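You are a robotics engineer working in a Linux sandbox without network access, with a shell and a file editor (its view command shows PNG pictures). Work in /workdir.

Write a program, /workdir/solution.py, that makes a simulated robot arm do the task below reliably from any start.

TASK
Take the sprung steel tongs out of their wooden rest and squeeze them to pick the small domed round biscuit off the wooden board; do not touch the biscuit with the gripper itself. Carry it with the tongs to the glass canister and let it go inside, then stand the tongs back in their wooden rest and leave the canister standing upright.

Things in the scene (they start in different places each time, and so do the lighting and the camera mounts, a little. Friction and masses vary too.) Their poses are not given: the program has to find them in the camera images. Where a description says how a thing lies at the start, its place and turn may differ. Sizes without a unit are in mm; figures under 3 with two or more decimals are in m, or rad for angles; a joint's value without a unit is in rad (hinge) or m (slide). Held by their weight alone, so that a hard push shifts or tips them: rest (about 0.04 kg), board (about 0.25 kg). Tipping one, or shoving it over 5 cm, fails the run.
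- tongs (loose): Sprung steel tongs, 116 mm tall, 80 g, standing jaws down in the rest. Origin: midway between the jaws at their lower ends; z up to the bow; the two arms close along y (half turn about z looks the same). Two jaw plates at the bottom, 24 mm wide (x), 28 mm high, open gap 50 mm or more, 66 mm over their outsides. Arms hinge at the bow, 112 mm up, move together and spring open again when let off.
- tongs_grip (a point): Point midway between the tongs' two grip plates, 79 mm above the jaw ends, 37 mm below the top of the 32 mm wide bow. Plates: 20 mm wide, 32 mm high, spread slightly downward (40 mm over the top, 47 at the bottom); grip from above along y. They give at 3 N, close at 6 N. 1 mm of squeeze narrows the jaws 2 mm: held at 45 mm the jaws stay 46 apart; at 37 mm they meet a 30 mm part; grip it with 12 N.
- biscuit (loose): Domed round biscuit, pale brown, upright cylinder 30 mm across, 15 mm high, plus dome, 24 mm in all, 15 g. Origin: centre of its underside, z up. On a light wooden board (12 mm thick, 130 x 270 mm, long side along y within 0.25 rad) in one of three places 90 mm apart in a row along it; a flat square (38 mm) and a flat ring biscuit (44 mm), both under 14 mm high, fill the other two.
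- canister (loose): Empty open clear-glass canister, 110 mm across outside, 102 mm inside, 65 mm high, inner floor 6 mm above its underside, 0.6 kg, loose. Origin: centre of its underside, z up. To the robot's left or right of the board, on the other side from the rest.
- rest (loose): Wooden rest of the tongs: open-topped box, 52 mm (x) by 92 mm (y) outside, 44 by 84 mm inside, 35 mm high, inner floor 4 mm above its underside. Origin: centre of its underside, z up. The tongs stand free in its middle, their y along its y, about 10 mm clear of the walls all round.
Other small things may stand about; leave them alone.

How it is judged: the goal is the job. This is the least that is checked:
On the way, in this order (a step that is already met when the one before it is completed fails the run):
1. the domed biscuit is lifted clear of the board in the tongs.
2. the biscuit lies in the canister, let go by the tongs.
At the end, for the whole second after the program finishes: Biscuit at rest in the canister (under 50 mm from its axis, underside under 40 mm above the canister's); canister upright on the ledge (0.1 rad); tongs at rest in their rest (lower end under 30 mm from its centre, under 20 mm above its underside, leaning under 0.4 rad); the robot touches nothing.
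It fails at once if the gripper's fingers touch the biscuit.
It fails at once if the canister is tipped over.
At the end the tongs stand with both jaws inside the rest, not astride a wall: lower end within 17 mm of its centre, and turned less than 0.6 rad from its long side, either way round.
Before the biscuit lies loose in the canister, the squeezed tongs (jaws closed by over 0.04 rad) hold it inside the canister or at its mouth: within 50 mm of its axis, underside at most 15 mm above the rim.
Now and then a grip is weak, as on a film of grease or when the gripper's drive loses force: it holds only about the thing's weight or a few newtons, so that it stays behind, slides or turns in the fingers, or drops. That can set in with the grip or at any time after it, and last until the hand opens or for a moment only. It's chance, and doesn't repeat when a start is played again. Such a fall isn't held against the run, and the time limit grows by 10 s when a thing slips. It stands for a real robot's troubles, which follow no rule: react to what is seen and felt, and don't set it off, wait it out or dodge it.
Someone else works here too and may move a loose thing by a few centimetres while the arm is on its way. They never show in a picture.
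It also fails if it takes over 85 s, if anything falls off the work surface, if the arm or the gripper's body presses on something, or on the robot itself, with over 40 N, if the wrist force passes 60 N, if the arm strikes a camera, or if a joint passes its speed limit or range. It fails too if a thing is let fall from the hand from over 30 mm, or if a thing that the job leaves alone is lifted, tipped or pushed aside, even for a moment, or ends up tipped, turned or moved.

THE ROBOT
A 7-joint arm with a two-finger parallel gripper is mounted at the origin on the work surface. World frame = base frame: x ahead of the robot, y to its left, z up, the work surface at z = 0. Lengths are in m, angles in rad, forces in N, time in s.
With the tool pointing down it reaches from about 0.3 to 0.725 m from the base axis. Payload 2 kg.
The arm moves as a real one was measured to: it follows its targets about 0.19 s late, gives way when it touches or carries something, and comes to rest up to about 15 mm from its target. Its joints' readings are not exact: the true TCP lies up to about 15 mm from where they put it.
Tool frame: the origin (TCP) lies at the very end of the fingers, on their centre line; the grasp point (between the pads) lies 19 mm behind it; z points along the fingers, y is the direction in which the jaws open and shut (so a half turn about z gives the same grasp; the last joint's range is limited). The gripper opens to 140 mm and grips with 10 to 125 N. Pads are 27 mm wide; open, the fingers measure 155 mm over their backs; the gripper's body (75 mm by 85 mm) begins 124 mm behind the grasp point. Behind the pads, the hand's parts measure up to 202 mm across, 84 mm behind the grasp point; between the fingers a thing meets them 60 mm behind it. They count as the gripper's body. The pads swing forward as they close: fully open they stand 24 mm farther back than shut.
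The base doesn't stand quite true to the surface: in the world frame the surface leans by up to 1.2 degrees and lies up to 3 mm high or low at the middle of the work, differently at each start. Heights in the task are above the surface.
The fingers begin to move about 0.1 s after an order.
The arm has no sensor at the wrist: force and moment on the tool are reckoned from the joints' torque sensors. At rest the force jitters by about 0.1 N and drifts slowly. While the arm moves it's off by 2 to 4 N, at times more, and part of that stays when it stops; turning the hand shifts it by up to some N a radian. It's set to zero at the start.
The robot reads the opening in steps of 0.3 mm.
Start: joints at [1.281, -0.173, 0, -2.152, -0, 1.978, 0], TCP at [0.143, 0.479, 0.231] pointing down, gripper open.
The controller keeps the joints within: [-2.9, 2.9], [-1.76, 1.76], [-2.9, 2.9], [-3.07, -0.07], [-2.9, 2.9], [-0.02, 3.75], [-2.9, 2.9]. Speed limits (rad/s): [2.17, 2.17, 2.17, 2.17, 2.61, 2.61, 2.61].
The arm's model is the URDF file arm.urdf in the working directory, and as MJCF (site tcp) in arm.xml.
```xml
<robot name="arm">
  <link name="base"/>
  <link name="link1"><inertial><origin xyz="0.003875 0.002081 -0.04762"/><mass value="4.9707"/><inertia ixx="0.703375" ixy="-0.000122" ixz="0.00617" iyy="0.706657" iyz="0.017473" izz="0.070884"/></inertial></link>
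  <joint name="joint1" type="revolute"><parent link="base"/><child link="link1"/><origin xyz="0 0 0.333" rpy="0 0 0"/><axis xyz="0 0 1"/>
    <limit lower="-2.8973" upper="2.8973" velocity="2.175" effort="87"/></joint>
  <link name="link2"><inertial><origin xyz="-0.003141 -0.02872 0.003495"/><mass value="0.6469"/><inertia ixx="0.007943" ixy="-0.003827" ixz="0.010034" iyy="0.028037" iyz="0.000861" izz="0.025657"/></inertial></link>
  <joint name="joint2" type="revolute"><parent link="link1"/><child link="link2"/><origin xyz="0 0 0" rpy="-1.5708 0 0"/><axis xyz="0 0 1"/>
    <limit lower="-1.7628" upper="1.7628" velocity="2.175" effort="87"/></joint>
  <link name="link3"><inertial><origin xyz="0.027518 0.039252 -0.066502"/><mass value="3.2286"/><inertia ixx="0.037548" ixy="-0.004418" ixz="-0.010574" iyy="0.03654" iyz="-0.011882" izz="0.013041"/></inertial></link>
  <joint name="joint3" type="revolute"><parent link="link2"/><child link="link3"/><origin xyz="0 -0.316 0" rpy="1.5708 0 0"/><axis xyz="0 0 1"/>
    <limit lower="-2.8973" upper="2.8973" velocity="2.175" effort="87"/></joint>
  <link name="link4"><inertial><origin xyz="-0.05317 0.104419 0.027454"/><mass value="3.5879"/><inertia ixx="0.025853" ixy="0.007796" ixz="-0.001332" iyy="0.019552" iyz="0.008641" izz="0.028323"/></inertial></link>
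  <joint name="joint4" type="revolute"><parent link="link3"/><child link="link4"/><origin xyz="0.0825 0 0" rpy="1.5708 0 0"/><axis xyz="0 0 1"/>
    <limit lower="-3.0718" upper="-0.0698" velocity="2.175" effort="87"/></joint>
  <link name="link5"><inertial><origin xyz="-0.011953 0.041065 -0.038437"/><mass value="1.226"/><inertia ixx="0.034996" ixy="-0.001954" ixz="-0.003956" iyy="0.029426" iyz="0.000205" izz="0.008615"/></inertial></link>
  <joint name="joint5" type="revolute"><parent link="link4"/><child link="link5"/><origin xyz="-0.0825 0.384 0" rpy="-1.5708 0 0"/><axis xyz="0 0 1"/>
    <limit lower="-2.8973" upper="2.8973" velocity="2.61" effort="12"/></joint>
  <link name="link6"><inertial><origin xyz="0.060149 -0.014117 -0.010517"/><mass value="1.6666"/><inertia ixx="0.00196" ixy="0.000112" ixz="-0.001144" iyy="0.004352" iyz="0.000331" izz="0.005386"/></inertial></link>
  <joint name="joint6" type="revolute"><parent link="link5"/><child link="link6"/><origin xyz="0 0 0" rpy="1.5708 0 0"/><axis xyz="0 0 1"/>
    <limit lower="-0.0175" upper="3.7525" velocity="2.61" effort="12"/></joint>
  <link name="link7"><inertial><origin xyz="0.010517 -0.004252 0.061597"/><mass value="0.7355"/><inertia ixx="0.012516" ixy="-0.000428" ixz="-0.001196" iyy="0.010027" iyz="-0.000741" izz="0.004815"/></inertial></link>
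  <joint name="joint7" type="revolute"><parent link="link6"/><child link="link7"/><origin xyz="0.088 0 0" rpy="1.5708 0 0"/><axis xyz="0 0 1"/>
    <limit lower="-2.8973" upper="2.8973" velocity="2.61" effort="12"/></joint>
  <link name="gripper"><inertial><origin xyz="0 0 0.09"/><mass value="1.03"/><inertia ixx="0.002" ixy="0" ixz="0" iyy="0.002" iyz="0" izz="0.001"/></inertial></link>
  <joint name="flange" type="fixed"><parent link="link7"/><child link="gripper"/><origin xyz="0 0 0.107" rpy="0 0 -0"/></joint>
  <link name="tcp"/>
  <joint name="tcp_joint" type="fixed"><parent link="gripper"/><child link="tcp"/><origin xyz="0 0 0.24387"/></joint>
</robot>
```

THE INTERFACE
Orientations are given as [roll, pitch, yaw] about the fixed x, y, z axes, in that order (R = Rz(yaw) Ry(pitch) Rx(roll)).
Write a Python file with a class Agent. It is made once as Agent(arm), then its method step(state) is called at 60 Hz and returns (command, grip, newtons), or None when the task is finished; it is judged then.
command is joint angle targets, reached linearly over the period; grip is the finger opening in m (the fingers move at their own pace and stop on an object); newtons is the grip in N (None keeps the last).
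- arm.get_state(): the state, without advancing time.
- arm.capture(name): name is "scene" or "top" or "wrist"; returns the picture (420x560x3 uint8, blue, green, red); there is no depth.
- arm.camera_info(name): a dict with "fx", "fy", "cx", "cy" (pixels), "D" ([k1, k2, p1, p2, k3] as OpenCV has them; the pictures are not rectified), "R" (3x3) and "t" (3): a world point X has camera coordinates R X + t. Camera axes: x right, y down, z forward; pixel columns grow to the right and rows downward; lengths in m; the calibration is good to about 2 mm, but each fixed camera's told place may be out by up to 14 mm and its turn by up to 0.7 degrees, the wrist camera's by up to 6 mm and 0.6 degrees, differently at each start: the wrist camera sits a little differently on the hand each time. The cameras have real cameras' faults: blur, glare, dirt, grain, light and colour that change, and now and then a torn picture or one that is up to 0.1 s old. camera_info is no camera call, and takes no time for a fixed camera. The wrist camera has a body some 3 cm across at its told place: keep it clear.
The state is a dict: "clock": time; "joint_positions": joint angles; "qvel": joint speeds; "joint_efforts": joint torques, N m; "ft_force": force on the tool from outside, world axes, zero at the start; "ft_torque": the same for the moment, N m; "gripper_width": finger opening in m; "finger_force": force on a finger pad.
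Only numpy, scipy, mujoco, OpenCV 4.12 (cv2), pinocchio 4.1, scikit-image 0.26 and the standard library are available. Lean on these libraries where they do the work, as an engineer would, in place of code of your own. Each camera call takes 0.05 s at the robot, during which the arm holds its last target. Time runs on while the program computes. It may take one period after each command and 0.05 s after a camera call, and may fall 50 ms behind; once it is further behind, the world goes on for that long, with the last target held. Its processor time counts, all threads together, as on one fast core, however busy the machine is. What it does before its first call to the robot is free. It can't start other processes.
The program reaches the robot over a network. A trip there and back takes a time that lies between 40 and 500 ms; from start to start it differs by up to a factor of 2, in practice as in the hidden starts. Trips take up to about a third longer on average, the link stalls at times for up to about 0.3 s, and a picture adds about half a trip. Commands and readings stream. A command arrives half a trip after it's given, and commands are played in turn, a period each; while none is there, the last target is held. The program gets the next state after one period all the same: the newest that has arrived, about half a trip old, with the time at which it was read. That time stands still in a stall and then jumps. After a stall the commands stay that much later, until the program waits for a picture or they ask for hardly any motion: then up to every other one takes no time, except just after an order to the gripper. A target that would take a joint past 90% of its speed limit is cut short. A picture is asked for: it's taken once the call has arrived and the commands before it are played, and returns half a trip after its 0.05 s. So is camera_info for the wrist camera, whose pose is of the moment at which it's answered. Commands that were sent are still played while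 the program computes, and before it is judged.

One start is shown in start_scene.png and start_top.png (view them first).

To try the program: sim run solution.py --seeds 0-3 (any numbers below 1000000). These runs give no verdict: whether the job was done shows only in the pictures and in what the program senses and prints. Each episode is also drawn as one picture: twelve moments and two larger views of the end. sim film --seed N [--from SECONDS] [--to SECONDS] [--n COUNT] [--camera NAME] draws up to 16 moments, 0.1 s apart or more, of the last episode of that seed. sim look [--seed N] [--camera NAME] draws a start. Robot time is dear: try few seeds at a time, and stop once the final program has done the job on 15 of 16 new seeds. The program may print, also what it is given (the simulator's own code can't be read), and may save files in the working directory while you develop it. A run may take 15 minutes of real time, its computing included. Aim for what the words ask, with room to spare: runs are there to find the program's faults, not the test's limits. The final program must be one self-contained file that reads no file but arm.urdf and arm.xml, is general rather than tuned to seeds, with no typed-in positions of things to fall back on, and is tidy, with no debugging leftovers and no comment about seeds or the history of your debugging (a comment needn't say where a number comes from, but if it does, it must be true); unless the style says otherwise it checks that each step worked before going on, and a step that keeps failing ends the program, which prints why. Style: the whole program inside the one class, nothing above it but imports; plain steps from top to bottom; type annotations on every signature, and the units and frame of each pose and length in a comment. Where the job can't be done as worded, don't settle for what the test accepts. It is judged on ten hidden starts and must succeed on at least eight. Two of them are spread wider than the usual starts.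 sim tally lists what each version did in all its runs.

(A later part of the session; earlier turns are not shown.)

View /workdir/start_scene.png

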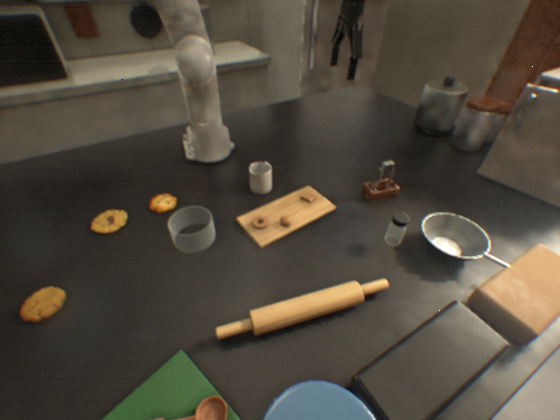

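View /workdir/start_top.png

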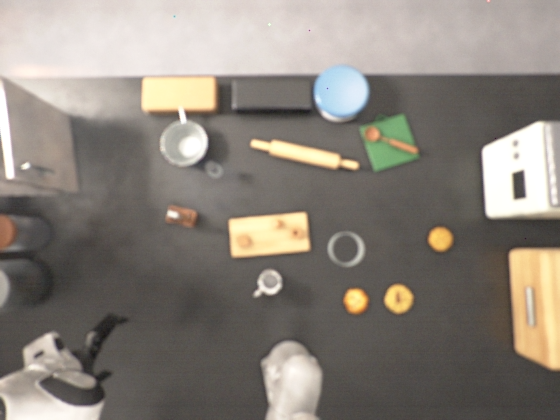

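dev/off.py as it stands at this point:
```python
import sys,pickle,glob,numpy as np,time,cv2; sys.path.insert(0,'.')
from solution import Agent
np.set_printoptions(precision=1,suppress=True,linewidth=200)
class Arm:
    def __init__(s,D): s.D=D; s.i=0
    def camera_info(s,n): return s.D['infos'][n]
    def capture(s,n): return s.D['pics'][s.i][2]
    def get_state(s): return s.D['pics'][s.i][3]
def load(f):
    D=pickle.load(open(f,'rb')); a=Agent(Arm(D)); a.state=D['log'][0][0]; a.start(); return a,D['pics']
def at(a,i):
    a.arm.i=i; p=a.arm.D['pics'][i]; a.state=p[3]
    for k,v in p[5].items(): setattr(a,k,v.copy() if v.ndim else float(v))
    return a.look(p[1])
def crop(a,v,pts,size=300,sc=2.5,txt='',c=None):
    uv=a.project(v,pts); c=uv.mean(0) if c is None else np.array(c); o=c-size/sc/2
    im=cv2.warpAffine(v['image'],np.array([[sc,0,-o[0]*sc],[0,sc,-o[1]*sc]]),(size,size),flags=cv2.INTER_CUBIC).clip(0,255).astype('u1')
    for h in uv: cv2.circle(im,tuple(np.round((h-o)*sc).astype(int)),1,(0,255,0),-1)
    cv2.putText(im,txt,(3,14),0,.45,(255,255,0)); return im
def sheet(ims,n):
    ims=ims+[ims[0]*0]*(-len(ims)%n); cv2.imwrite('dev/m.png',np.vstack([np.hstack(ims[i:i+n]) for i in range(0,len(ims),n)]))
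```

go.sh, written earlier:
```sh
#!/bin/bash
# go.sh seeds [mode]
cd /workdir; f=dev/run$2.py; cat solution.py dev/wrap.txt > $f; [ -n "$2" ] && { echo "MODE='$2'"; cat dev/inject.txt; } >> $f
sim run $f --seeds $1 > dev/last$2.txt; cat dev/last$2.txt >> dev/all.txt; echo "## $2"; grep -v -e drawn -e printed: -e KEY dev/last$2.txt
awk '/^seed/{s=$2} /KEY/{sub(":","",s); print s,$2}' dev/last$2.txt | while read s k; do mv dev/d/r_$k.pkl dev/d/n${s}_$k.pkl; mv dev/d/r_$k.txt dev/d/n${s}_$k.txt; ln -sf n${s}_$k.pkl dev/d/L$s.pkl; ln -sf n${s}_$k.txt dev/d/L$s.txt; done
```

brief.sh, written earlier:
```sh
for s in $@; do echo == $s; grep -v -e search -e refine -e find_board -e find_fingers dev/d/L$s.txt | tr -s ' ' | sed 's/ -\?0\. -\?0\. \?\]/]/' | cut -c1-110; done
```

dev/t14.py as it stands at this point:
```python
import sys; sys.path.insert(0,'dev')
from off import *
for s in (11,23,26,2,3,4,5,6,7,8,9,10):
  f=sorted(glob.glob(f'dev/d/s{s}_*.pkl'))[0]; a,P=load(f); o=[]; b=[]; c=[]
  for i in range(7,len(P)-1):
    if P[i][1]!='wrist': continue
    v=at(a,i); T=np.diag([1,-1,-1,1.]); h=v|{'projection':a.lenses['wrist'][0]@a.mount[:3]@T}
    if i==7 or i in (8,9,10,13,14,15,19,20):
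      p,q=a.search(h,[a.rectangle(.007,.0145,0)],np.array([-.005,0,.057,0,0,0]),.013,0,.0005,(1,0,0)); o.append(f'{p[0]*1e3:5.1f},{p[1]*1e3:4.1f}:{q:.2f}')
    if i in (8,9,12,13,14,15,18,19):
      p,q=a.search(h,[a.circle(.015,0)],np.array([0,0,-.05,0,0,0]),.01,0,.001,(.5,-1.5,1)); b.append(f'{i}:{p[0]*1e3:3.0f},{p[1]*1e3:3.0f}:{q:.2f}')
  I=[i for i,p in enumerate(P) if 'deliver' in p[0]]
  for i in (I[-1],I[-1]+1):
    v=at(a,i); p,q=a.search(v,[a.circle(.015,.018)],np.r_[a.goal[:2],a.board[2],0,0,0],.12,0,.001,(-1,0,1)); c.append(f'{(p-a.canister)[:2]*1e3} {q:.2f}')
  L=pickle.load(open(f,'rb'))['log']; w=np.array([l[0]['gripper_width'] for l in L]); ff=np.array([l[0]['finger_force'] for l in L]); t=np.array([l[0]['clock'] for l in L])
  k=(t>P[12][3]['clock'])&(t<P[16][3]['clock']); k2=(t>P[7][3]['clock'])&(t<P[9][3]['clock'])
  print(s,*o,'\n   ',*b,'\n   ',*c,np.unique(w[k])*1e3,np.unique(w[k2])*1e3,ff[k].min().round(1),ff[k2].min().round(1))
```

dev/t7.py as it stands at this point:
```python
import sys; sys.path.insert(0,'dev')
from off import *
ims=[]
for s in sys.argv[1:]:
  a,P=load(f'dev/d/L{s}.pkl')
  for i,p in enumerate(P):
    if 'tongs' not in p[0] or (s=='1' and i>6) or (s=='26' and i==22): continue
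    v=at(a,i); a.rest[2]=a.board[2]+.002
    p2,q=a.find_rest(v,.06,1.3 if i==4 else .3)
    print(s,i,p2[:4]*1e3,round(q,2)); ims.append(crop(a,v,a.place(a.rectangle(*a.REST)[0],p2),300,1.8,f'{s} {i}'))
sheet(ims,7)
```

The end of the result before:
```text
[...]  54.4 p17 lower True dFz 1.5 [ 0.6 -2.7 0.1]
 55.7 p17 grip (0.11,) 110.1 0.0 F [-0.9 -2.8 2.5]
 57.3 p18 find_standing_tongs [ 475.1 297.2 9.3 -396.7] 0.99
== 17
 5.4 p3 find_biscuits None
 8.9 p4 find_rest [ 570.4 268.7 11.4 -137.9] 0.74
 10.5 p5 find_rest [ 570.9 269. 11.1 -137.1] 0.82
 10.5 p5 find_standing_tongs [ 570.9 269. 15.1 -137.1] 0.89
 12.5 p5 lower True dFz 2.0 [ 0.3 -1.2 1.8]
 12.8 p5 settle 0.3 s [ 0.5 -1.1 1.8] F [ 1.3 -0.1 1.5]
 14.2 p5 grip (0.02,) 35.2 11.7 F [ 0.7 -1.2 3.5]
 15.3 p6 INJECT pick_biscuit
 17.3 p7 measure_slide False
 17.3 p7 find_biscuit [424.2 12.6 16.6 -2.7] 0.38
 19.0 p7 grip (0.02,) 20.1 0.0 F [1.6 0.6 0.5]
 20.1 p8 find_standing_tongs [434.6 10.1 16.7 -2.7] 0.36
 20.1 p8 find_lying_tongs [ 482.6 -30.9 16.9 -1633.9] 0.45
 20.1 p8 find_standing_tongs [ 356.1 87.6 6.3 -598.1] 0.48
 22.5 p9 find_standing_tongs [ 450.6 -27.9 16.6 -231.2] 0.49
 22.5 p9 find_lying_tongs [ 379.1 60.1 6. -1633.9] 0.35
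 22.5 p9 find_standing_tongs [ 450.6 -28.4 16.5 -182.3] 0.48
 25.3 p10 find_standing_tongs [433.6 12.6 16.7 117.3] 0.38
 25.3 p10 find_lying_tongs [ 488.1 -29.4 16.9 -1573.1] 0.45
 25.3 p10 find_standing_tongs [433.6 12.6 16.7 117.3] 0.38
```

```bash
cd /workdir; python - <<'E'
import sys; sys.path.insert(0,'dev')
from off import *
a,P=load('dev/d/L17.pkl')
ims=[cv2.resize(P[i][2][110:340,130:360],None,fx=2.2,fy=2.2,interpolation=cv2.INTER_CUBIC) for i in (6,7,8,9,10)]
sheet(ims,3)
for i in (6,7):
  v=at(a,i); print(np.round([a.find_bow(v,-.001,.0007,d)[1] for d in np.arange(0,.05,.003)],2).tolist())
E
```

View /workdir/dev/m.png

```text
[-0.04, -0.03, -0.06, -0.06, -0.05, -0.03, 0.11, 0.47, 0.55, 0.51, 0.2, 0.1, 0.07, 0.02, 0.0, 0.03, 0.04]
[-0.04, -0.04, -0.05, 0.09, 0.23, 0.32, 0.31, 0.25, 0.03, 0.08, 0.11, 0.07, 0.01, 0.04, 0.02, 0.0, 0.01]
```

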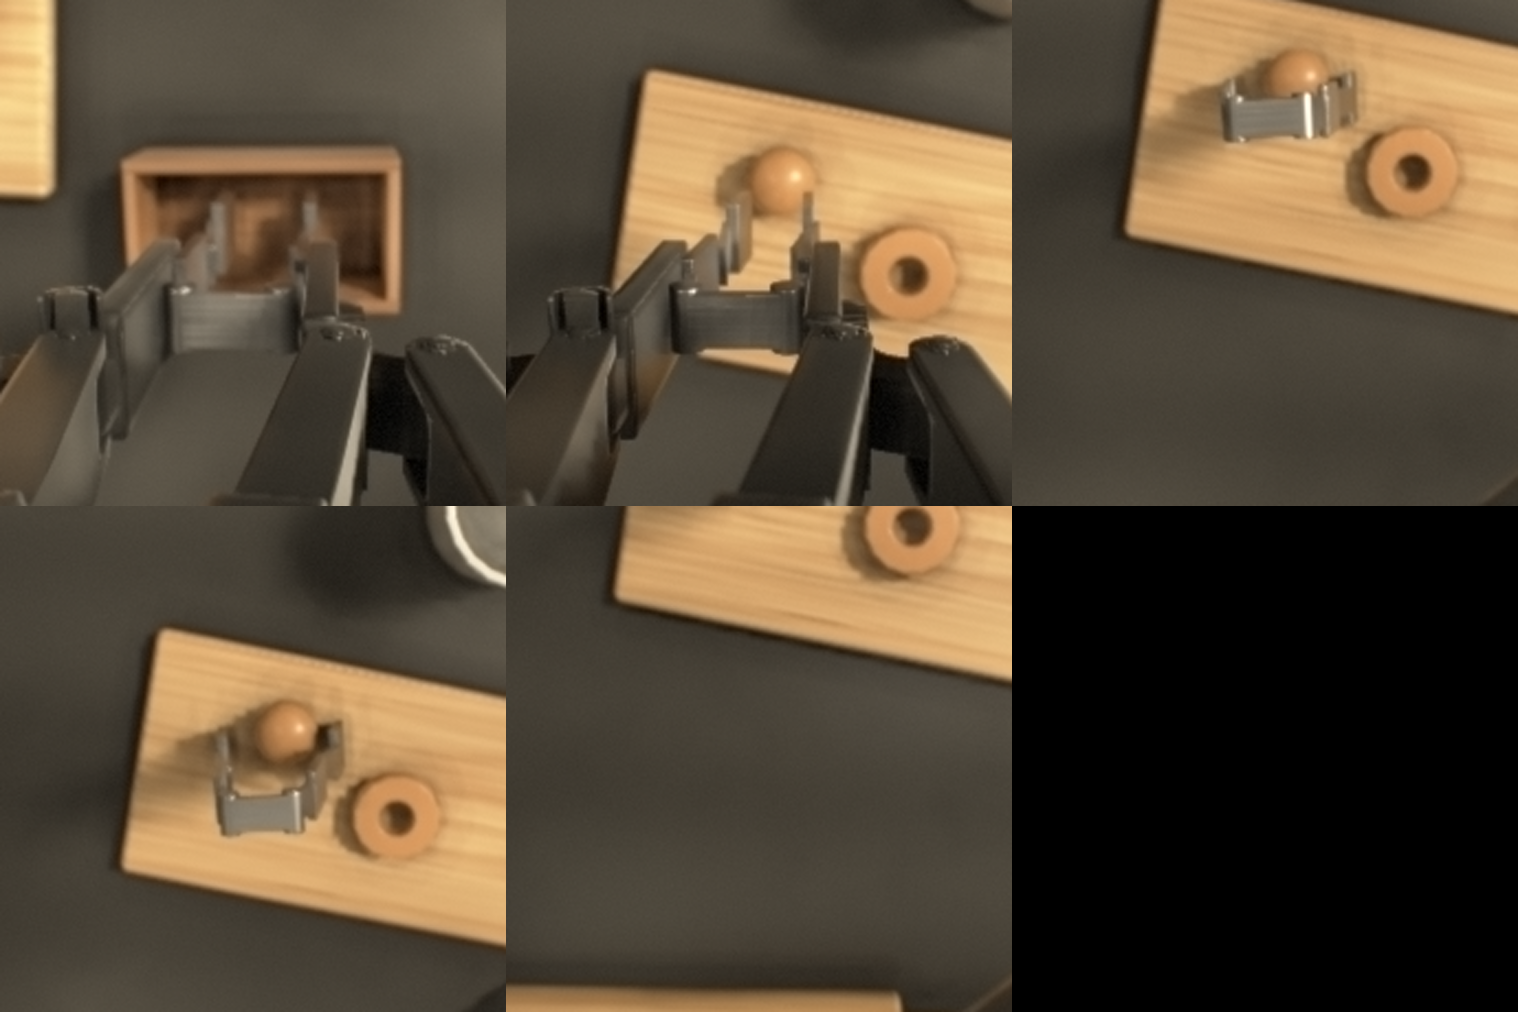

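```bash
cd /workdir; cat > dev/t16.py <<'E'
import sys; sys.path.insert(0,'dev')
from off import *
def old(a):
    c=a.arm.D['infos']['wrist']; K=np.array([[c['fx'],0,c['cx']],[0,c['fy'],c['cy']],[0,0,1]]); a.hand_projection=K@a.mount[:3]@np.diag([1,-1,-1,1.])
f2=lambda x:f'{x:.2f}'.replace('0.','.')
for cue in ((1,0,-.4),(1,0,-.6),(1,0,-.8)):
  print(cue); Agent.BLUE=cue; nom=[];oth=[];st=[]
  for s in (11,23,2,3,4,5,6,7,8,9,10):
    a,P=load(sorted(glob.glob(f'dev/d/s{s}_*.pkl'))[0])
    for i in (7,9,13,14,19):
      v=at(a,i); old(a)
      if i==7: a.bow=a.find_bow(v,0,.006,0)[0][0]; continue
      sc=np.array([a.find_bow(v,a.bow,.0007,d)[1] for d in np.arange(0,.05,.003)]); nom.append(sc[:3].max()); oth.append(sc[3:].max())
    for i in (4,5,21):
      v=at(a,i); old(a); v=a.aim(v); a.rest=a.find_rest(v,.06,1.3,.004)[0]; st.append(a.search(v,[a.rectangle(.0075,.0155,.12)],a.rest,.01,.06,.001,cue)[1])
  nom,oth=np.array(nom),np.array(oth); print(' nominal',*map(f2,np.sort(nom)[:6]),'diff',*map(f2,np.sort(oth-nom)[-5:]),'standing',*map(f2,np.sort(st)[:6]))
  a,P=load('dev/d/L17.pkl')
  for i in (6,7):
    v=at(a,i); print('  ',*[f2(a.find_bow(v,-.001,.0007,d)[1]) for d in np.arange(0,.05,.003)])
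  for i in (8,9,10): v=at(a,i); p,q=a.find_standing_tongs(v,.12); print('  ',p[:4]*1e3,f2(q),f2(a.find_lying_tongs(v,a.tongs,.15,np.pi)[1]))
  for s,I in ((2,(5,7)),(14,(7,8,9))):
    a,P=load(f'dev/d/L{s}.pkl')
    for i in I: v=at(a,i); p,q=a.find_standing_tongs(v,.12); print('  ',s,i,p[:4]*1e3,f2(q),f2(a.find_lying_tongs(v,a.tongs,.15,np.pi)[1]))
E
python dev/t16.py
```

```text
(1, 0, -0.4)
 nominal .24 .31 .34 .35 .39 .42 diff -.12 -.11 -.07 -.04 .11 standing .55 .64 .66 .69 .70 .72
   -.04 -.03 -.06 -.06 -.04 -.00 .14 .49 .57 .53 .23 .11 .08 .01 -.00 .03 .04
   -.04 -.04 -.06 .05 .20 .31 .34 .32 .18 .25 .24 .17 .01 .04 .03 -.00 -.01
   [434.6  10.1  16.7  -2.7] .50 .49
   [433.1   8.1  16.7  57.3] .42 .41
   [433.6  11.6  16.7 117.3] .49 .48
   2 5 [ 462.9  314.9   11.5 -358.1] .77 .28
   2 7 [ 463.2  315.4   11.3 -357.9] .79 .35
   14 7 [  554.6  -203.5     8.9 -1410.8] .37 .94
   14 8 [ 497.1  -88.5    6.7 1253.5] .54 .94
   14 9 [ 564.6 -200.     8.9   58.3] .85 .41
(1, 0, -0.6)
 nominal .31 .34 .37 .42 .42 .43 diff -.20 -.18 -.10 -.08 -.06 standing .47 .57 .60 .67 .71 .72
   -.03 -.02 -.05 -.06 -.04 .03 .17 .51 .60 .56 .26 .13 .08 .01 -.02 .03 .05
   -.03 -.03 -.05 -.00 .14 .27 .39 .39 .37 .40 .35 .25 .01 .04 .02 -.02 -.03
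   [433.6  10.1  16.7  57.3] .54 .46
   [433.6   8.1  16.7  56.6] .56 .41
   [433.6  11.6  16.7  57.3] .52 .33
   2 5 [ 462.9  314.9   11.5 -358.1] .72 .20
   2 7 [ 463.2  315.4   11.3 -357.9] .76 .29
   14 7 [  554.6  -203.5     8.9 -1410.8] .36 .93
   14 8 [ 492.1  -86.5    6.7 1313.5] .51 .93
   14 9 [ 564.6 -200.     8.9   58.3] .85 .26
(1, 0, -0.8)
 nominal .25 .29 .30 .34 .45 .45 diff -.17 -.12 -.08 -.04 -.02 standing .36 .44 .46 .64 .64 .64
   .03 .04 -.03 -.03 .04 .12 .22 .55 .64 .59 .30 .16 .08 -.02 -.04 .01 .03
   -.03 -.03 -.04 -.01 .05 .15 .34 .49 .56 .57 .41 .25 .05 .02 -.01 -.05 -.06
   [434.6   9.1  16.7  57.3] .51 .33
   [433.6   7.1  16.7  56.9] .60 .33
   [433.6  10.6  16.7  57.3] .49 .35
   2 5 [ 475.9  308.9   11.5 -358.4] .41 .25
   2 7 [ 463.2  315.4   11.3 -357.9] .71 .29
   14 7 [  528.1  -278.5    10.  -1351.2] .36 .93
   14 8 [ 578.6 -117.     6.9 1194.6] .43 .92
   14 9 [ 564.6 -199.5    8.8   58.7] .83 .27
```

```bash
cd /workdir && cat -n solution.py | sed -n 1,480p
```

```bash
cd /workdir && cat -n solution.py | sed -n 481,1000p
```

```bash
cd /workdir && cat dev/go.sh dev/wrap.txt dev/inject.txt dev/brief.sh dev/ed.py dev/off.py dev/t16.py; sim tally | tail -30
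```

```text
     1	from collections import deque
     2	from collections.abc import Generator
     3	from itertools import chain, product
     4	from typing import Any
     5	
     6	import cv2
     7	import mujoco
     8	import numpy as np
     9	from scipy import ndimage
    10	from scipy.interpolate import CubicSpline
    11	from scipy.optimize import least_squares
    12	from scipy.spatial.distance import cdist, pdist
    13	from scipy.spatial.transform import Rotation
    14	
    15	
    16	class Agent:
    17	    """Takes the tongs, moves the domed biscuit into the canister with them, and stands them back in their rest.
    18	
    19	    Lengths are in m, angles in rad, forces in N. A pose is [x, y, z, yaw, pitch, roll], R = Rz Ry Rx. Poses and
    20	    points are in the world frame, as the joint readings give it, unless a comment names another frame. A thing's
    21	    frame has its origin at the centre of its underside, z up. The hand frame is the tool frame turned half about
    22	    x: origin at the TCP, z back along the fingers, so a hand that points down has no pitch or roll.
    23	    """
    24	
    25	    Steps = Generator[None, None, Any]  # yields once for each control period
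    26	    View = dict[str, np.ndarray]  # undistorted "image", its "projection" from world to pixels, joint "readings"
    27	    Outline = tuple[np.ndarray, ...]  # points on a thing's edges (m), their tangents, their normals; thing's frame
    28	    Field = tuple[np.ndarray, np.ndarray]  # two maps that give the direction of a picture's edges
    29	    Cue = tuple[float, float, float]  # weights of blue, green and red
    30	
    31	    BOARD = (0.065, 0.135, 0.012)  # m, half x, half y and height, board frame
    32	    REST = (0.026, 0.046, 0.035)  # m, half x, half y and height, rest frame
    33	    REST_FLOOR, CANISTER_FLOOR = 0.004, 0.006  # m, inner floors above the undersides
    34	    TONGS_HEIGHT, TONGS_GRIP = 0.116, 0.079  # m, top of the bow and grip point above the jaw ends
    35	    GRASP = 0.058  # m, TCP above the jaw ends for a grip on the plates
    36	    TRAVEL = 0.17  # m, TCP above the work surface between places
    37	    OPEN, LOOSE, SHUT = 0.11, 0.044, 0.02  # m, finger orders: clear of the tongs, jaws open, jaws squeezed
    38	    EMPTY = 0.035  # m, squeezed fingers close past this if nothing is between the jaws
    39	    PLATES = 0.0325  # m, squeezed fingers close past this if they are off the grip plates
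    40	    FIXED = 1e-6  # spread of a pose coordinate that a fit must leave alone
    41	    BLUE, RED, WARM, WOOD = (1, 0, 0), (0, 0, 1), (-1, 0, 1), (-1, 0, 2)  # cues
    42	    TAN, BROWN, GREY = (0, -1, 1), (0.5, -1.5, 1), (1, 1, 1)  # cues
    43	
    44	    class Setback(Exception):
    45	        """A step went wrong in a way that another try may put right."""
    46	
    47	    def __init__(self, arm: Any) -> None:
    48	        cv2.setNumThreads(1)
    49	        self.arm = arm
    50	        self.model = mujoco.MjModel.from_xml_path("arm.xml")
    51	        self.data = mujoco.MjData(self.model)
    52	        self.offset = np.zeros(7)  # rad, true joint angles minus their readings
    53	        self.trim = np.zeros(7)  # rad, added to the targets to take out the error left at a stop
    54	        self.heading = np.zeros(7)  # -1 to 1, the way each joint was last sent
    55	        self.push = np.zeros(7)  # rad, added to the targets against friction and sag
    56	        self.opening, self.newtons = 0.14, 12.0  # m and N, order to the gripper
    57	        self.watch: tuple[float, float] | None = None  # m, finger openings between which the grip is sound
    58	        self.slide = 0.0  # m, how far the tongs have slid down the fingers, along the hand's z
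    59	        self.holding = self.loaded = self.delivered = self.biscuit_astray = False
    60	        self.misses = 0
    61	        self.job = self.run()
    62	
    63	    def step(self, state: dict[str, Any]) -> tuple[np.ndarray, float, float] | None:
    64	        self.state = state
    65	        try:
    66	            if self.watch and not self.gripping(*self.watch):
    67	                self.job.throw(self.Setback(f"the grip changed to {1000 * state['gripper_width']:.1f} mm"))
    68	            else:
    69	                next(self.job)
    70	        except StopIteration:
    71	            return None
    72	        except RuntimeError as reason:
    73	            print(f"Stopped: {reason}")
    74	            return None
    75	        return self.drive(self.joints - self.offset + self.trim), self.opening, self.newtons
    76	
    77	    # ---------------------------------------------------------------- the job
    78	
    79	    def run(self) -> Steps:
    80	        self.start()
    81	        self.survey()
    82	        yield from self.inspect_board()
    83	        yield from self.visit_rest()
    84	        for attempt in range(7):
    85	            try:
    86	                if attempt:
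    87	                    yield from self.recover()
    88	                if not self.holding:
    89	                    yield from self.take_tongs()
    90	                if self.biscuit_astray:
    91	                    yield from self.seek_biscuit()
    92	                if not (self.loaded or self.delivered):
    93	                    yield from self.pick_biscuit()
    94	                if not self.delivered:
    95	                    yield from self.deliver_biscuit()
    96	                yield from self.return_tongs()
    97	                print(f"Done after {self.state['clock']:.1f} s")
    98	                return
    99	            except self.Setback as reason:
   100	                print(f"Setback at {self.state['clock']:.1f} s: {reason}")
   101	                self.watch = None
   102	        raise RuntimeError("too many setbacks")
   103	
   104	    def start(self) -> None:
   105	        """Notes where the arm stands and how the cameras are mounted."""
   106	        self.joints = self.target = np.array(self.state["joint_positions"])  # rad
   107	        hand = self.forward(self.joints)  # hand frame to world
   108	        self.goal = np.r_[hand[:3, 3], Rotation.from_matrix(hand[:3, :3]).as_euler("ZYX")]  # pose asked of the hand
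   109	        self.cameras = {}
   110	        for name in ("top", "scene", "wrist"):
   111	            info = self.arm.camera_info(name)
   112	            lens = np.array([[info["fx"], 0, info["cx"]], [0, info["fy"], info["cy"]], [0, 0, 1]])
   113	            maps = cv2.initUndistortRectifyMap(lens, np.array(info["D"]), None, lens, (560, 420), cv2.CV_32FC1)
   114	            self.cameras[name] = (maps, lens @ np.c_[info["R"], info["t"]])
   115	        self.hand_projection = self.cameras["wrist"][1] @ hand  # hand frame to the wrist camera's pixels
   116	
   117	    def survey(self) -> None:
   118	        """Finds the board, and likely places of the rest and the canister, to a few cm with the fixed cameras."""
   119	        centre, half, cell = np.array([0.5, 0.0, 0.0]), (0.33, 0.6), 0.004  # m, a map of the space ahead of the arm
   120	        xy = self.grid(centre, half, cell)
   121	        free = (np.linalg.norm(xy, axis=2) > 0.28) & (np.linalg.norm(xy, axis=2) < 0.77)  # m, within reach
   122	        slack = cv2.getStructuringElement(cv2.MORPH_ELLIPSE, (9, 9))  # cells by which the cameras may disagree
   123	        board, rest, ring = self.rectangle(*self.BOARD), self.rectangle(*self.REST), self.circle(0.053)
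   124	        yaws = np.arange(-1.2, 1.21, 0.08)
   125	        boards = rests = canisters = 0
   126	        for view in (self.look("top"), self.look("scene")):
   127	            images = [self.flatten(view, centre + [0, 0, z], half, cell) for z in (0.008, 0.033, 0.063)]  # m
   128	            low, middle, high = map(self.edge_field, images)
   129	            image = images[1]
   130	            boards += np.array([cv2.dilate(self.match(low, board, cell, yaw), slack) for yaw in yaws])
   131	            # The rest is a small rectangle that is redder than what lies round it.
   132	            box = np.max([self.match(middle, rest, cell, yaw) for yaw in np.arange(-1.5, 1.6, 0.2)], axis=0)
   133	            red = self.tint(image, self.BROWN) / (image[..., 2] + 30)
   134	            red = np.clip(red - np.median(red), 0, 0.2)
   135	            patch = cv2.blur(red, (13, 13)) - cv2.blur(red, (31, 31))
   136	            rests += cv2.dilate(box.clip(0) * np.sqrt(patch.clip(0)), slack)
   137	            # The canister is two circles, one above the other, through which the work surface shows.
   138	            rims = np.minimum(self.match(high, ring, cell), self.match(low, ring, cell) + 0.1)
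   139	            contrast = cv2.blur(np.abs(image - cv2.medianBlur(image.astype(np.uint8), 51)).max(axis=2), (17, 17))
   140	            canisters += cv2.dilate(rims.clip(0) / (1 + (contrast / 50) ** 4), slack)
   141	        boards = ndimage.uniform_filter(boards, (0, 5, 5)) * free
   142	        turn, row, column = np.unravel_index(boards.argmax(), boards.shape)
   143	        self.board = self.upright(xy[row, column], 0, yaws[turn])
   144	        rests = cv2.blur(rests, (7, 7)) * free * ~self.on_board(xy, -0.02)
   145	        self.rest_guesses = [spot for spot, _ in self.peaks(rests, xy, 3, 0.07)]  # m, xy
   146	        canisters = cv2.blur(canisters, (7, 7)) * free * ~self.on_board(xy, -0.04)
   147	        self.canister_map = (canisters, xy)
   148	
   149	    def inspect_board(self) -> Steps:
   150	        """Looks at the board from two heights, calibrates the hand and its camera on it, and finds the biscuits."""
   151	        views = []
   152	        for x, y, z in ((0.02, 0.0, 0.21), (-0.005, 0.012, 0.10)):  # m, TCP in the board frame
   153	            yield from self.hover(self.beside(self.board, x, y, z))
   154	            views.append(self.look_for_board())
   155	        self.calibrate_camera(views[1])
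   156	        self.calibrate_wrist(views)
   157	        views = [self.aim(view) for view in views]
   158	        self.board, _ = self.find_board(views[1])
   159	        self.find_biscuits(views)
   160	        yield from self.rise()
   161	
   162	    def look_for_board(self) -> View:
   163	        for _ in range(3):
   164	            view = self.look()
   165	            pose, score = self.find_board(view)
   166	            if score > 0.6:
   167	                self.board = pose
   168	                return view
   169	        raise RuntimeError("the wrist camera doesn't see the board")
   170	
   171	    def visit_rest(self) -> Steps:
   172	        """Goes to the rest and measures it; the canister is then sought on the board's other side."""
   173	        self.opening = self.OPEN
   174	        for spot in self.rest_guesses:
   175	            self.rest = self.upright(spot, self.board[2], 0)
   176	            yield from self.hover(self.beside(self.rest, z=self.TRAVEL))
   177	            for _ in range(2):
   178	                pose, score = self.find_rest(self.look(), 0.07, 1.5, 0.008)
   179	                if score > 0.6:
   180	                    self.rest = pose
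   181	                    self.tongs = self.beside(pose, z=self.REST_FLOOR)
   182	                    scores, xy = self.canister_map
   183	                    opposite = (xy[..., 1] - self.board[1]) * (pose[1] - self.board[1]) < 0
   184	                    self.canister_guesses = [spot for spot, _ in self.peaks(scores * opposite, xy, 3, 0.07)]  # m, xy
   185	                    self.canister = self.upright(self.canister_guesses[0], self.board[2], 0)
   186	                    return
   187	        raise RuntimeError("the rest isn't found")
   188	
   189	    def take_tongs(self) -> Steps:
   190	        """Grips the standing tongs by their plates and lifts them."""
   191	        self.opening = self.OPEN
   192	        for _ in range(3):
   193	            yield from self.hover(self.beside(self.tongs, z=self.TONGS_HEIGHT + 0.015))
   194	            before, view = self.tongs, self.look()
   195	            if self.in_rest(self.tongs[:2]):
   196	                self.update_rest(view, 0.004)
   197	            self.tongs, score = self.find_standing_tongs(view, 0.05)
   198	            if score < 0.6:
   199	                self.tongs = before
   200	                raise self.Setback("the tongs aren't seen standing")
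   201	            if np.linalg.norm((self.tongs - before)[:3]) < 0.008:  # m
   202	                break
   203	        grasp = self.beside(self.tongs, z=self.GRASP)  # hand pose
   204	        if not (yield from self.lower(grasp)):
   205	            raise self.Setback("the fingers met something beside the tongs")
   206	        yield from self.settle()
   207	        # Away from the rest the jaws may stand round the biscuit, so there they stay open until they are up.
   208	        in_rest = self.in_rest(self.tongs[:2])
   209	        yield from self.grip(self.SHUT if in_rest else self.LOOSE)
   210	        if not (self.firm() if in_rest else self.gripping(self.PLATES, 0.05)):
   211	            raise self.Setback("the grip on the tongs is poor")
   212	        self.holding, self.slide = True, 0.0
   213	        self.drop = self.hand()[2] - self.tongs[2] + 0.001  # m, jaw ends below the TCP; squeezing lengthens the tongs
   214	        self.bow = self.find_bow(self.look(), 0.0, 0.006, 0.0)[0][0]  # m, the bow's x in the hand frame
   215	        self.watch = (self.PLATES, 0.05)
   216	        yield from self.rise()
   217	        if not in_rest:
   218	            yield from self.grip(self.SHUT)
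   219	        self.watch = (self.PLATES, 0.038)
   220	
   221	    def pick_biscuit(self) -> Steps:
   222	        """Lowers the open jaws round the biscuit, squeezes, and lifts it."""
   223	        self.biscuit[3] = self.free_yaw()
   224	        yield from self.hover(self.beside(self.biscuit, 0.01, 0, self.TRAVEL - 0.012))
   225	        view = self.look()
   226	        if self.measure_slide(view):
   227	            raise self.Setback("the tongs have slid in the fingers")
   228	        pose, score = self.find_biscuit(view, 0.05)
   229	        if score < 0.17:
   230	            self.biscuit_astray = True
   231	            raise self.Setback("the biscuit isn't where it was")
   232	        self.biscuit = pose
   233	        self.opening, self.watch = self.LOOSE, (self.PLATES, 0.05)
   234	        for _ in range(3):
   235	            self.biscuit[3] = self.free_yaw()
   236	            yield from self.move(self.beside(self.biscuit, z=self.drop + 0.034), 0.15)
   237	            yield from self.settle()
   238	            pose, score = self.find_biscuit(self.look(), 0.04)
   239	            shift = np.linalg.norm((pose - self.biscuit)[:2])  # m
   240	            if score > (0.12 if shift < 0.006 else 0.22):
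   241	                self.biscuit = pose
   242	                if shift >= 0.006:
   243	                    continue
< truncated lines 244-245 >
...side(self.biscuit, z=self.drop + 0.004))):
   246	            yield from self.settle()
   247	        self.held_height = self.hand()[2] - self.biscuit[2]  # m, TCP above the biscuit's underside
   248	        if self.held_height > self.drop + 0.010:
   249	            raise self.Setback("the jaws met something above the biscuit")
   250	        yield from self.grip(self.SHUT)
   251	        self.biscuit_astray = self.loaded = True
   252	        if not (self.firm() and self.gripping(self.EMPTY, 0.042)):
   253	            self.misses += 1
   254	            raise self.Setback("the jaws don't hold the biscuit")
   255	        self.watch = (self.EMPTY, self.state["gripper_width"] + 0.002)
   256	        yield from self.rise()
   257	
   258	    def deliver_biscuit(self) -> Steps:
   259	        """Carries the biscuit into the canister, lets go of it just above the floor, and sees that it lies there."""
   260	        yield from self.visit_canister()
   261	        for _ in range(3):
   262	            yield from self.move(self.beside(self.canister, z=0.077 + self.held_height + self.slide), 0.15)
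   263	            yield from self.halt()
   264	            before = self.canister
   265	            pose, score = self.find_canister(self.look(), 0.05)
   266	            if score > 0.4:
   267	                self.canister = pose
   268	            if np.linalg.norm((self.canister - before)[:2]) < 0.006:  # m
   269	                break
   270	        release = self.beside(self.canister, z=self.CANISTER_FLOOR + 0.005 + self.held_height + self.slide)  # hand pose
   271	        if not (yield from self.lower(release, 0.1)):
   272	            early = self.hand()[2] - release[2]  # m
   273	            if early > 0.03:
   274	                raise self.Setback("the tongs met something above the canister's floor")
   275	            self.slide += early + 0.005
   276	        # The plates narrow towards the bow, so tongs that have slid need a smaller opening to stay held.
   277	        yield from self.grip(self.LOOSE - 0.17 * self.slide)
   278	        self.loaded = False
   279	        self.biscuit = self.beside(self.canister, z=self.CANISTER_FLOOR)
   280	        self.watch = (self.PLATES, 0.05)
   281	        yield from self.rise()
   282	        yield from self.halt()
   283	        self.opening, self.watch = self.SHUT, (0.028, 0.05)
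   284	        pose, score = self.find_biscuit(self.look(), 0.04)
   285	        if score < 0.25:
   286	            raise self.Setback("the biscuit isn't seen in the canister")
   287	        self.biscuit_astray, self.delivered = False, True
   288	
   289	    def visit_canister(self) -> Steps:
   290	        for spot in [self.canister[:2], *self.canister_guesses]:
   291	            self.canister = self.upright(spot, self.canister[2], 0)
   292	            yield from self.hover(self.beside(self.canister, z=self.TRAVEL + self.slide))
   293	            view = self.look()
   294	            self.measure_slide(view)
   295	            pose, score = self.find_canister(view, 0.08)
   296	            if score > 0.42:
   297	                self.canister = pose
   298	                return
   299	        raise RuntimeError("the canister isn't found")
   300	
   301	    def return_tongs(self) -> Steps:
   302	        """Stands the tongs in the rest, lets go, and sees that they stand there."""
   303	        self.watch = (0.028, 0.05)
   304	        yield from self.hover(self.beside(self.rest, z=self.TRAVEL + self.slide))
   305	        view = self.look()
   306	        self.measure_slide(view)
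   307	        self.update_rest(view, 0.0)
   308	        for _ in range(3):
   309	            yield from self.move(self.beside(self.rest, z=self.REST[2] + 0.015 + self.drop + self.slide), 0.15)
   310	            yield from self.settle(0.004)
   311	            if self.update_rest(self.look(), 0.0) < 0.004:  # m
   312	                break
   313	        stand = self.beside(self.rest, z=self.REST_FLOOR + self.drop)  # hand pose
   314	        if not (yield from self.lower(stand)) and self.hand()[2] - stand[2] - self.slide > 0.025:
   315	            raise self.Setback("the jaws met the rest's wall")
   316	        yield from self.grip(self.OPEN)
   317	        self.holding, self.slide = False, 0.0
   318	        self.tongs = self.beside(self.rest, z=self.REST_FLOOR)
   319	        yield from self.rise()
   320	        yield from self.halt()
   321	        for _ in range(3):
   322	            pose, score = self.find_standing_tongs(self.look(), 0.03)
   323	            if score > 0.45 and np.linalg.norm((pose - self.rest)[:2]) < 0.014:  # m
   324	                return
   325	        if self.state["clock"] > 62:  # s
   326	            raise RuntimeError("the tongs aren't seen standing in the rest, and there's no time to set them again")
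   327	        raise self.Setback("the tongs aren't seen standing in the rest")
   328	
   329	    # ---------------------------------------------------------------- recovery
   330	
   331	    def recover(self) -> Steps:
   332	        """Backs off and finds out what is still held; tongs that sit badly go back to the rest for a new grip."""
   333	        spot = self.hand()[:2]  # m, xy at which the trouble came
   334	        if not self.holding:
   335	            yield from self.grip(self.OPEN)
   336	        yield from self.rise()
   337	        if self.holding:
   338	            yield from self.grip(self.SHUT)
   339	            self.holding = self.gripping(0.028, 0.05)
   340	            self.tongs = self.upright(spot, self.floor(spot), self.goal[3])
   341	        if self.loaded and not (self.holding and self.gripping(self.EMPTY, 0.042)):
   342	            self.loaded = False
   343	            self.biscuit = self.upright(spot, self.floor(spot), 0)
   344	        if self.loaded:
   345	            self.watch = (self.EMPTY, 0.042)
   346	        elif not self.holding:
   347	            self.slide = 0.0
   348	            yield from self.seek_tongs()
   349	        elif self.measure_slide(self.look()) or not self.firm():
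   350	            yield from self.rise()
   351	            yield from self.return_tongs()
   352	        else:
   353	            self.watch = (self.PLATES, 0.038)
   354	
   355	    def seek_tongs(self) -> Steps:
   356	        """Finds the tongs near where they were lost, and stands them up if they have fallen over."""
   357	        self.opening = 0.14
   358	        for x in (0.04, -0.03, 0.11):  # m, TCP ahead of that place
   359	            yield from self.hover(self.upright(self.tongs[:2] + [x, 0], self.board[2] + 0.2, 0))
   360	            view = self.look()
   361	            pose, score = self.find_standing_tongs(view, 0.04)
   362	            if score < 0.78:
   363	                lying, score = self.find_lying_tongs(view, self.tongs, 0.15, np.pi)
   364	                if score > 0.5:
   365	                    yield from self.stand_up(lying)
   366	                    return
   367	                pose, score = self.find_standing_tongs(view, 0.12)
   368	            if score > 0.72:
   369	                self.tongs = pose
   370	                return
   371	        raise RuntimeError("the tongs are lost: they are seen neither standing nor lying flat")
   372	
   373	    def stand_up(self, lying: np.ndarray) -> Steps:
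   374	        """Grips lying tongs with the hand leaning one way, and sets them down with it leaning the other way."""
   375	        self.opening = 0.085
   376	        grasp, stand = self.plan_stand_up(lying)  # hand poses
   377	        yield from self.move(np.r_[grasp[:2], self.goal[2], grasp[3:]])
   378	        back = np.r_[0.05 * self.turn(grasp)[:, 2], 0, 0, 0]  # m, along the fingers, away from the tongs
   379	        yield from self.move(grasp + back, 0.2)
   380	        yield from self.settle()
   381	        seen, score = self.find_lying_tongs(self.look(), lying, 0.015, 0.06)
   382	        if score > 0.4:
   383	            grasp[:2] += (seen - lying)[:2]
   384	        if (yield from self.lower(grasp)):
   385	            yield from self.settle()
   386	        yield from self.grip(self.SHUT, 20.0)
   387	        self.tongs = self.upright(lying[:2], lying[2], 0)
   388	        if not self.gripping(0.028, 0.05):
   389	            raise self.Setback("the fingers missed the lying tongs")
   390	        yield from self.move(np.r_[grasp[:2], stand[2] + 0.09, grasp[3:]], 0.2)
   391	        yield from self.move(stand + [0, 0, 0.09, 0, 0, 0])
   392	        yield from self.move(stand + [0, 0, 0.02, 0, 0, 0], 0.15)
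   393	        yield from self.halt()
   394	        yield from self.lower(stand, 0.04)
   395	        yield from self.grip(self.OPEN)
   396	        self.tongs = self.upright(stand[:2], self.floor(stand[:2]), stand[3])
   397	        yield from self.rise()
   398	
   399	    def plan_stand_up(self, lying: np.ndarray) -> tuple[np.ndarray, np.ndarray]:
   400	        """Hand poses for gripping lying tongs and for standing them on the nearest clear spot, both in reach."""
   401	        spots = self.grid(lying, (0.12, 0.12), 0.01).reshape(-1, 2)  # m, xy
   402	        room = cdist(spots, np.vstack([self.obstacles(), self.biscuit[:2]])).min(axis=1)  # m
   403	        spot = spots[np.argmax(room.clip(None, 0.06) - 0.1 * np.linalg.norm(spots - lying[:2], axis=1))]
   404	        bearing = np.arctan2(lying[1], lying[0])
   405	        up = np.array([0, 0, 0.09, 0, 0, 0])  # m
   406	        for pitch in (0.78, -0.78, 0.52, -0.52, -0.26, 0.26):
   407	            yaw = bearing + (lying[3] + (pitch < 0) * np.pi - bearing + np.pi) % (2 * np.pi) - np.pi
   408	            corner = 0.0135 * abs(np.sin(pitch))  # m, the pads' lower corner below the TCP
   409	            grasp = np.r_[lying[:2], lying[2] + corner + 0.002, yaw, pitch, 0]
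   410	            lifted = np.r_[grasp[:2], self.goal[2], grasp[3:]]
   411	            if (joints := self.follow([self.goal, lifted, grasp, lifted], self.joints)) is None:
   412	                continue
   413	            for swing in (0, 0.6, -0.6, 1.2, -1.2, 1.8, -1.8):
   414	                height = self.floor(spot) + self.TONGS_GRIP - 0.002  # m
   415	                stand = np.r_[spot, height, yaw + swing, pitch - np.copysign(np.pi / 2, pitch), 0]
   416	                if self.follow([lifted, stand + up, stand, stand + 1.2 * up], joints) is not None:
   417	                    return grasp, stand
   418	        raise RuntimeError("the lying tongs are out of reach")
   419	
   420	    def seek_biscuit(self) -> Steps:
   421	        """Finds the biscuit near where it was last held or seen."""
   422	        if self.loaded:
   423	            return
   424	        for x in (0.04, -0.05, 0.13):  # m, TCP ahead of that place
   425	            yield from self.hover(self.upright(self.biscuit[:2] + [x, 0], self.board[2] + 0.2, 0))
   426	            pose, score = self.find_biscuit(self.look(), 0.17)
   427	            if score > 0.22:
   428	                self.biscuit, self.biscuit_astray = pose, False
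   429	                self.delivered = bool(np.linalg.norm((pose - self.canister)[:2]) < 0.045)  # m
   430	                return
   431	        raise RuntimeError("the biscuit is lost")
   432	
   433	    # ---------------------------------------------------------------- what is where
   434	
   435	    def calibrate_camera(self, view: View) -> None:
   436	        """Corrects the wrist camera's place on the hand from the open fingertips, seen dark against the board."""
   437	        x, z = 0.0135, 0.0275  # m, hand frame: half a pad's width, and the open fingers' tips
   438	        edges = []
   439	        for inner, outer in ((0.07, 0.0775), (-0.07, -0.0775)):  # m, hand frame: y of a finger's two faces
   440	            edges += [((-x, inner, z), (-x, outer, z), (0, 0, -1)), ((-x, inner, z), (x, inner, z), (0, 0, -1)),
   441	                      ((-x, outer, z), (-x, outer, z + 0.02), (-1, 0, 0)),
   442	                      ((x, inner, z), (x, inner, z + 0.02), (1, 0, 0))]
   443	        spread = [0.004, 0.004, 0.003, 0.01, self.FIXED, self.FIXED]
   444	        in_hand = view | {"projection": self.hand_projection}
   445	        shift = self.refine(in_hand, self.segments(edges, 0.002), np.zeros(6), (0, 0, -1), spread, (12, 6, 3))
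   446	        self.hand_projection[:, 3] += self.hand_projection[:, :3] @ shift[:3].clip(-0.007, 0.007)
   447	
   448	    def calibrate_wrist(self, views: list[View]) -> None:
   449	        """Finds the offsets of joints 5 and 6 that make the board lie level, and at one place, in both views."""
   450	        sightings = []  # joint readings, and the board's origin (m) and normal in the hand frame
   451	        for view in views:
   452	            board, _ = self.find_board(self.aim(view))
   453	            in_world = np.c_[np.r_[board[:3], 1], np.r_[self.turn(board)[:, 2], 0]]
   454	            sightings.append((view["readings"], np.linalg.solve(self.forward(view["readings"]), in_world)))
   455	
   456	        def disagreement(wrist: np.ndarray) -> np.ndarray:
   457	            high, low = (self.forward(readings + np.r_[0, 0, 0, 0, wrist, 0]) @ seen for readings, seen in sightings)
   458	            return np.r_[(high - low)[:2, 0] / 0.0007, (high + low)[:2, 1] / 2 / 0.015]
   459	
   460	        self.offset[4:6] = least_squares(disagreement, np.zeros(2), bounds=(-0.05, 0.05)).x
   461	
   462	    def find_board(self, view: View) -> tuple[np.ndarray, float]:
   463	        outline = self.rectangle(*self.BOARD[:2], 0.010)  # m; the rounded edge shows a little below the top
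   464	        pose, score = self.search(view, [outline], self.board, 0.06, 0.2, 0.003)
   465	        return self.refine(view, outline, pose, self.WOOD, [0.05, 0.05, 0.05, 0.3, 0.1, 0.1], (8, 4, 3)), score
   466	
   467	    def find_rest(self, view: View, span: float, swing: float, depth: float) -> tuple[np.ndarray, float]:
   468	        """Fits the rest's rim within span (m) and swing (rad) of its last pose, and depth (m) of its last height."""
   469	        x, y, z = self.REST
   470	        outer, (points, along, outward) = self.rectangle(x, y, z), self.rectangle(x - 0.004, y - 0.004, z)
   471	        rim = tuple(map(np.vstack, zip(outer, (points, along, -outward))))
   472	        rough, score = self.search(view, [outer], self.rest, span, swing, 0.002, self.WARM)
   473	        fits = [self.search(view, [rim], self.beside(rough, z=dz), 0.008, 0.06, 0.001, self.WOOD)
   474	                for dz in {-depth, 0.0, depth}]
   475	        pose, _ = fits[np.argmax([quality for _, quality in fits])]
   476	        spread = [0.01, 0.01, depth + self.FIXED, 0.1, self.FIXED, self.FIXED]
   477	        return self.refine(view, rim, pose, self.WOOD, spread, (3, 2, 2)), score
   478	
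   479	    def update_rest(self, view: View, depth: float) -> float:
   480	        """Measures the rest again; returns how far (m) it is from where it was."""
```

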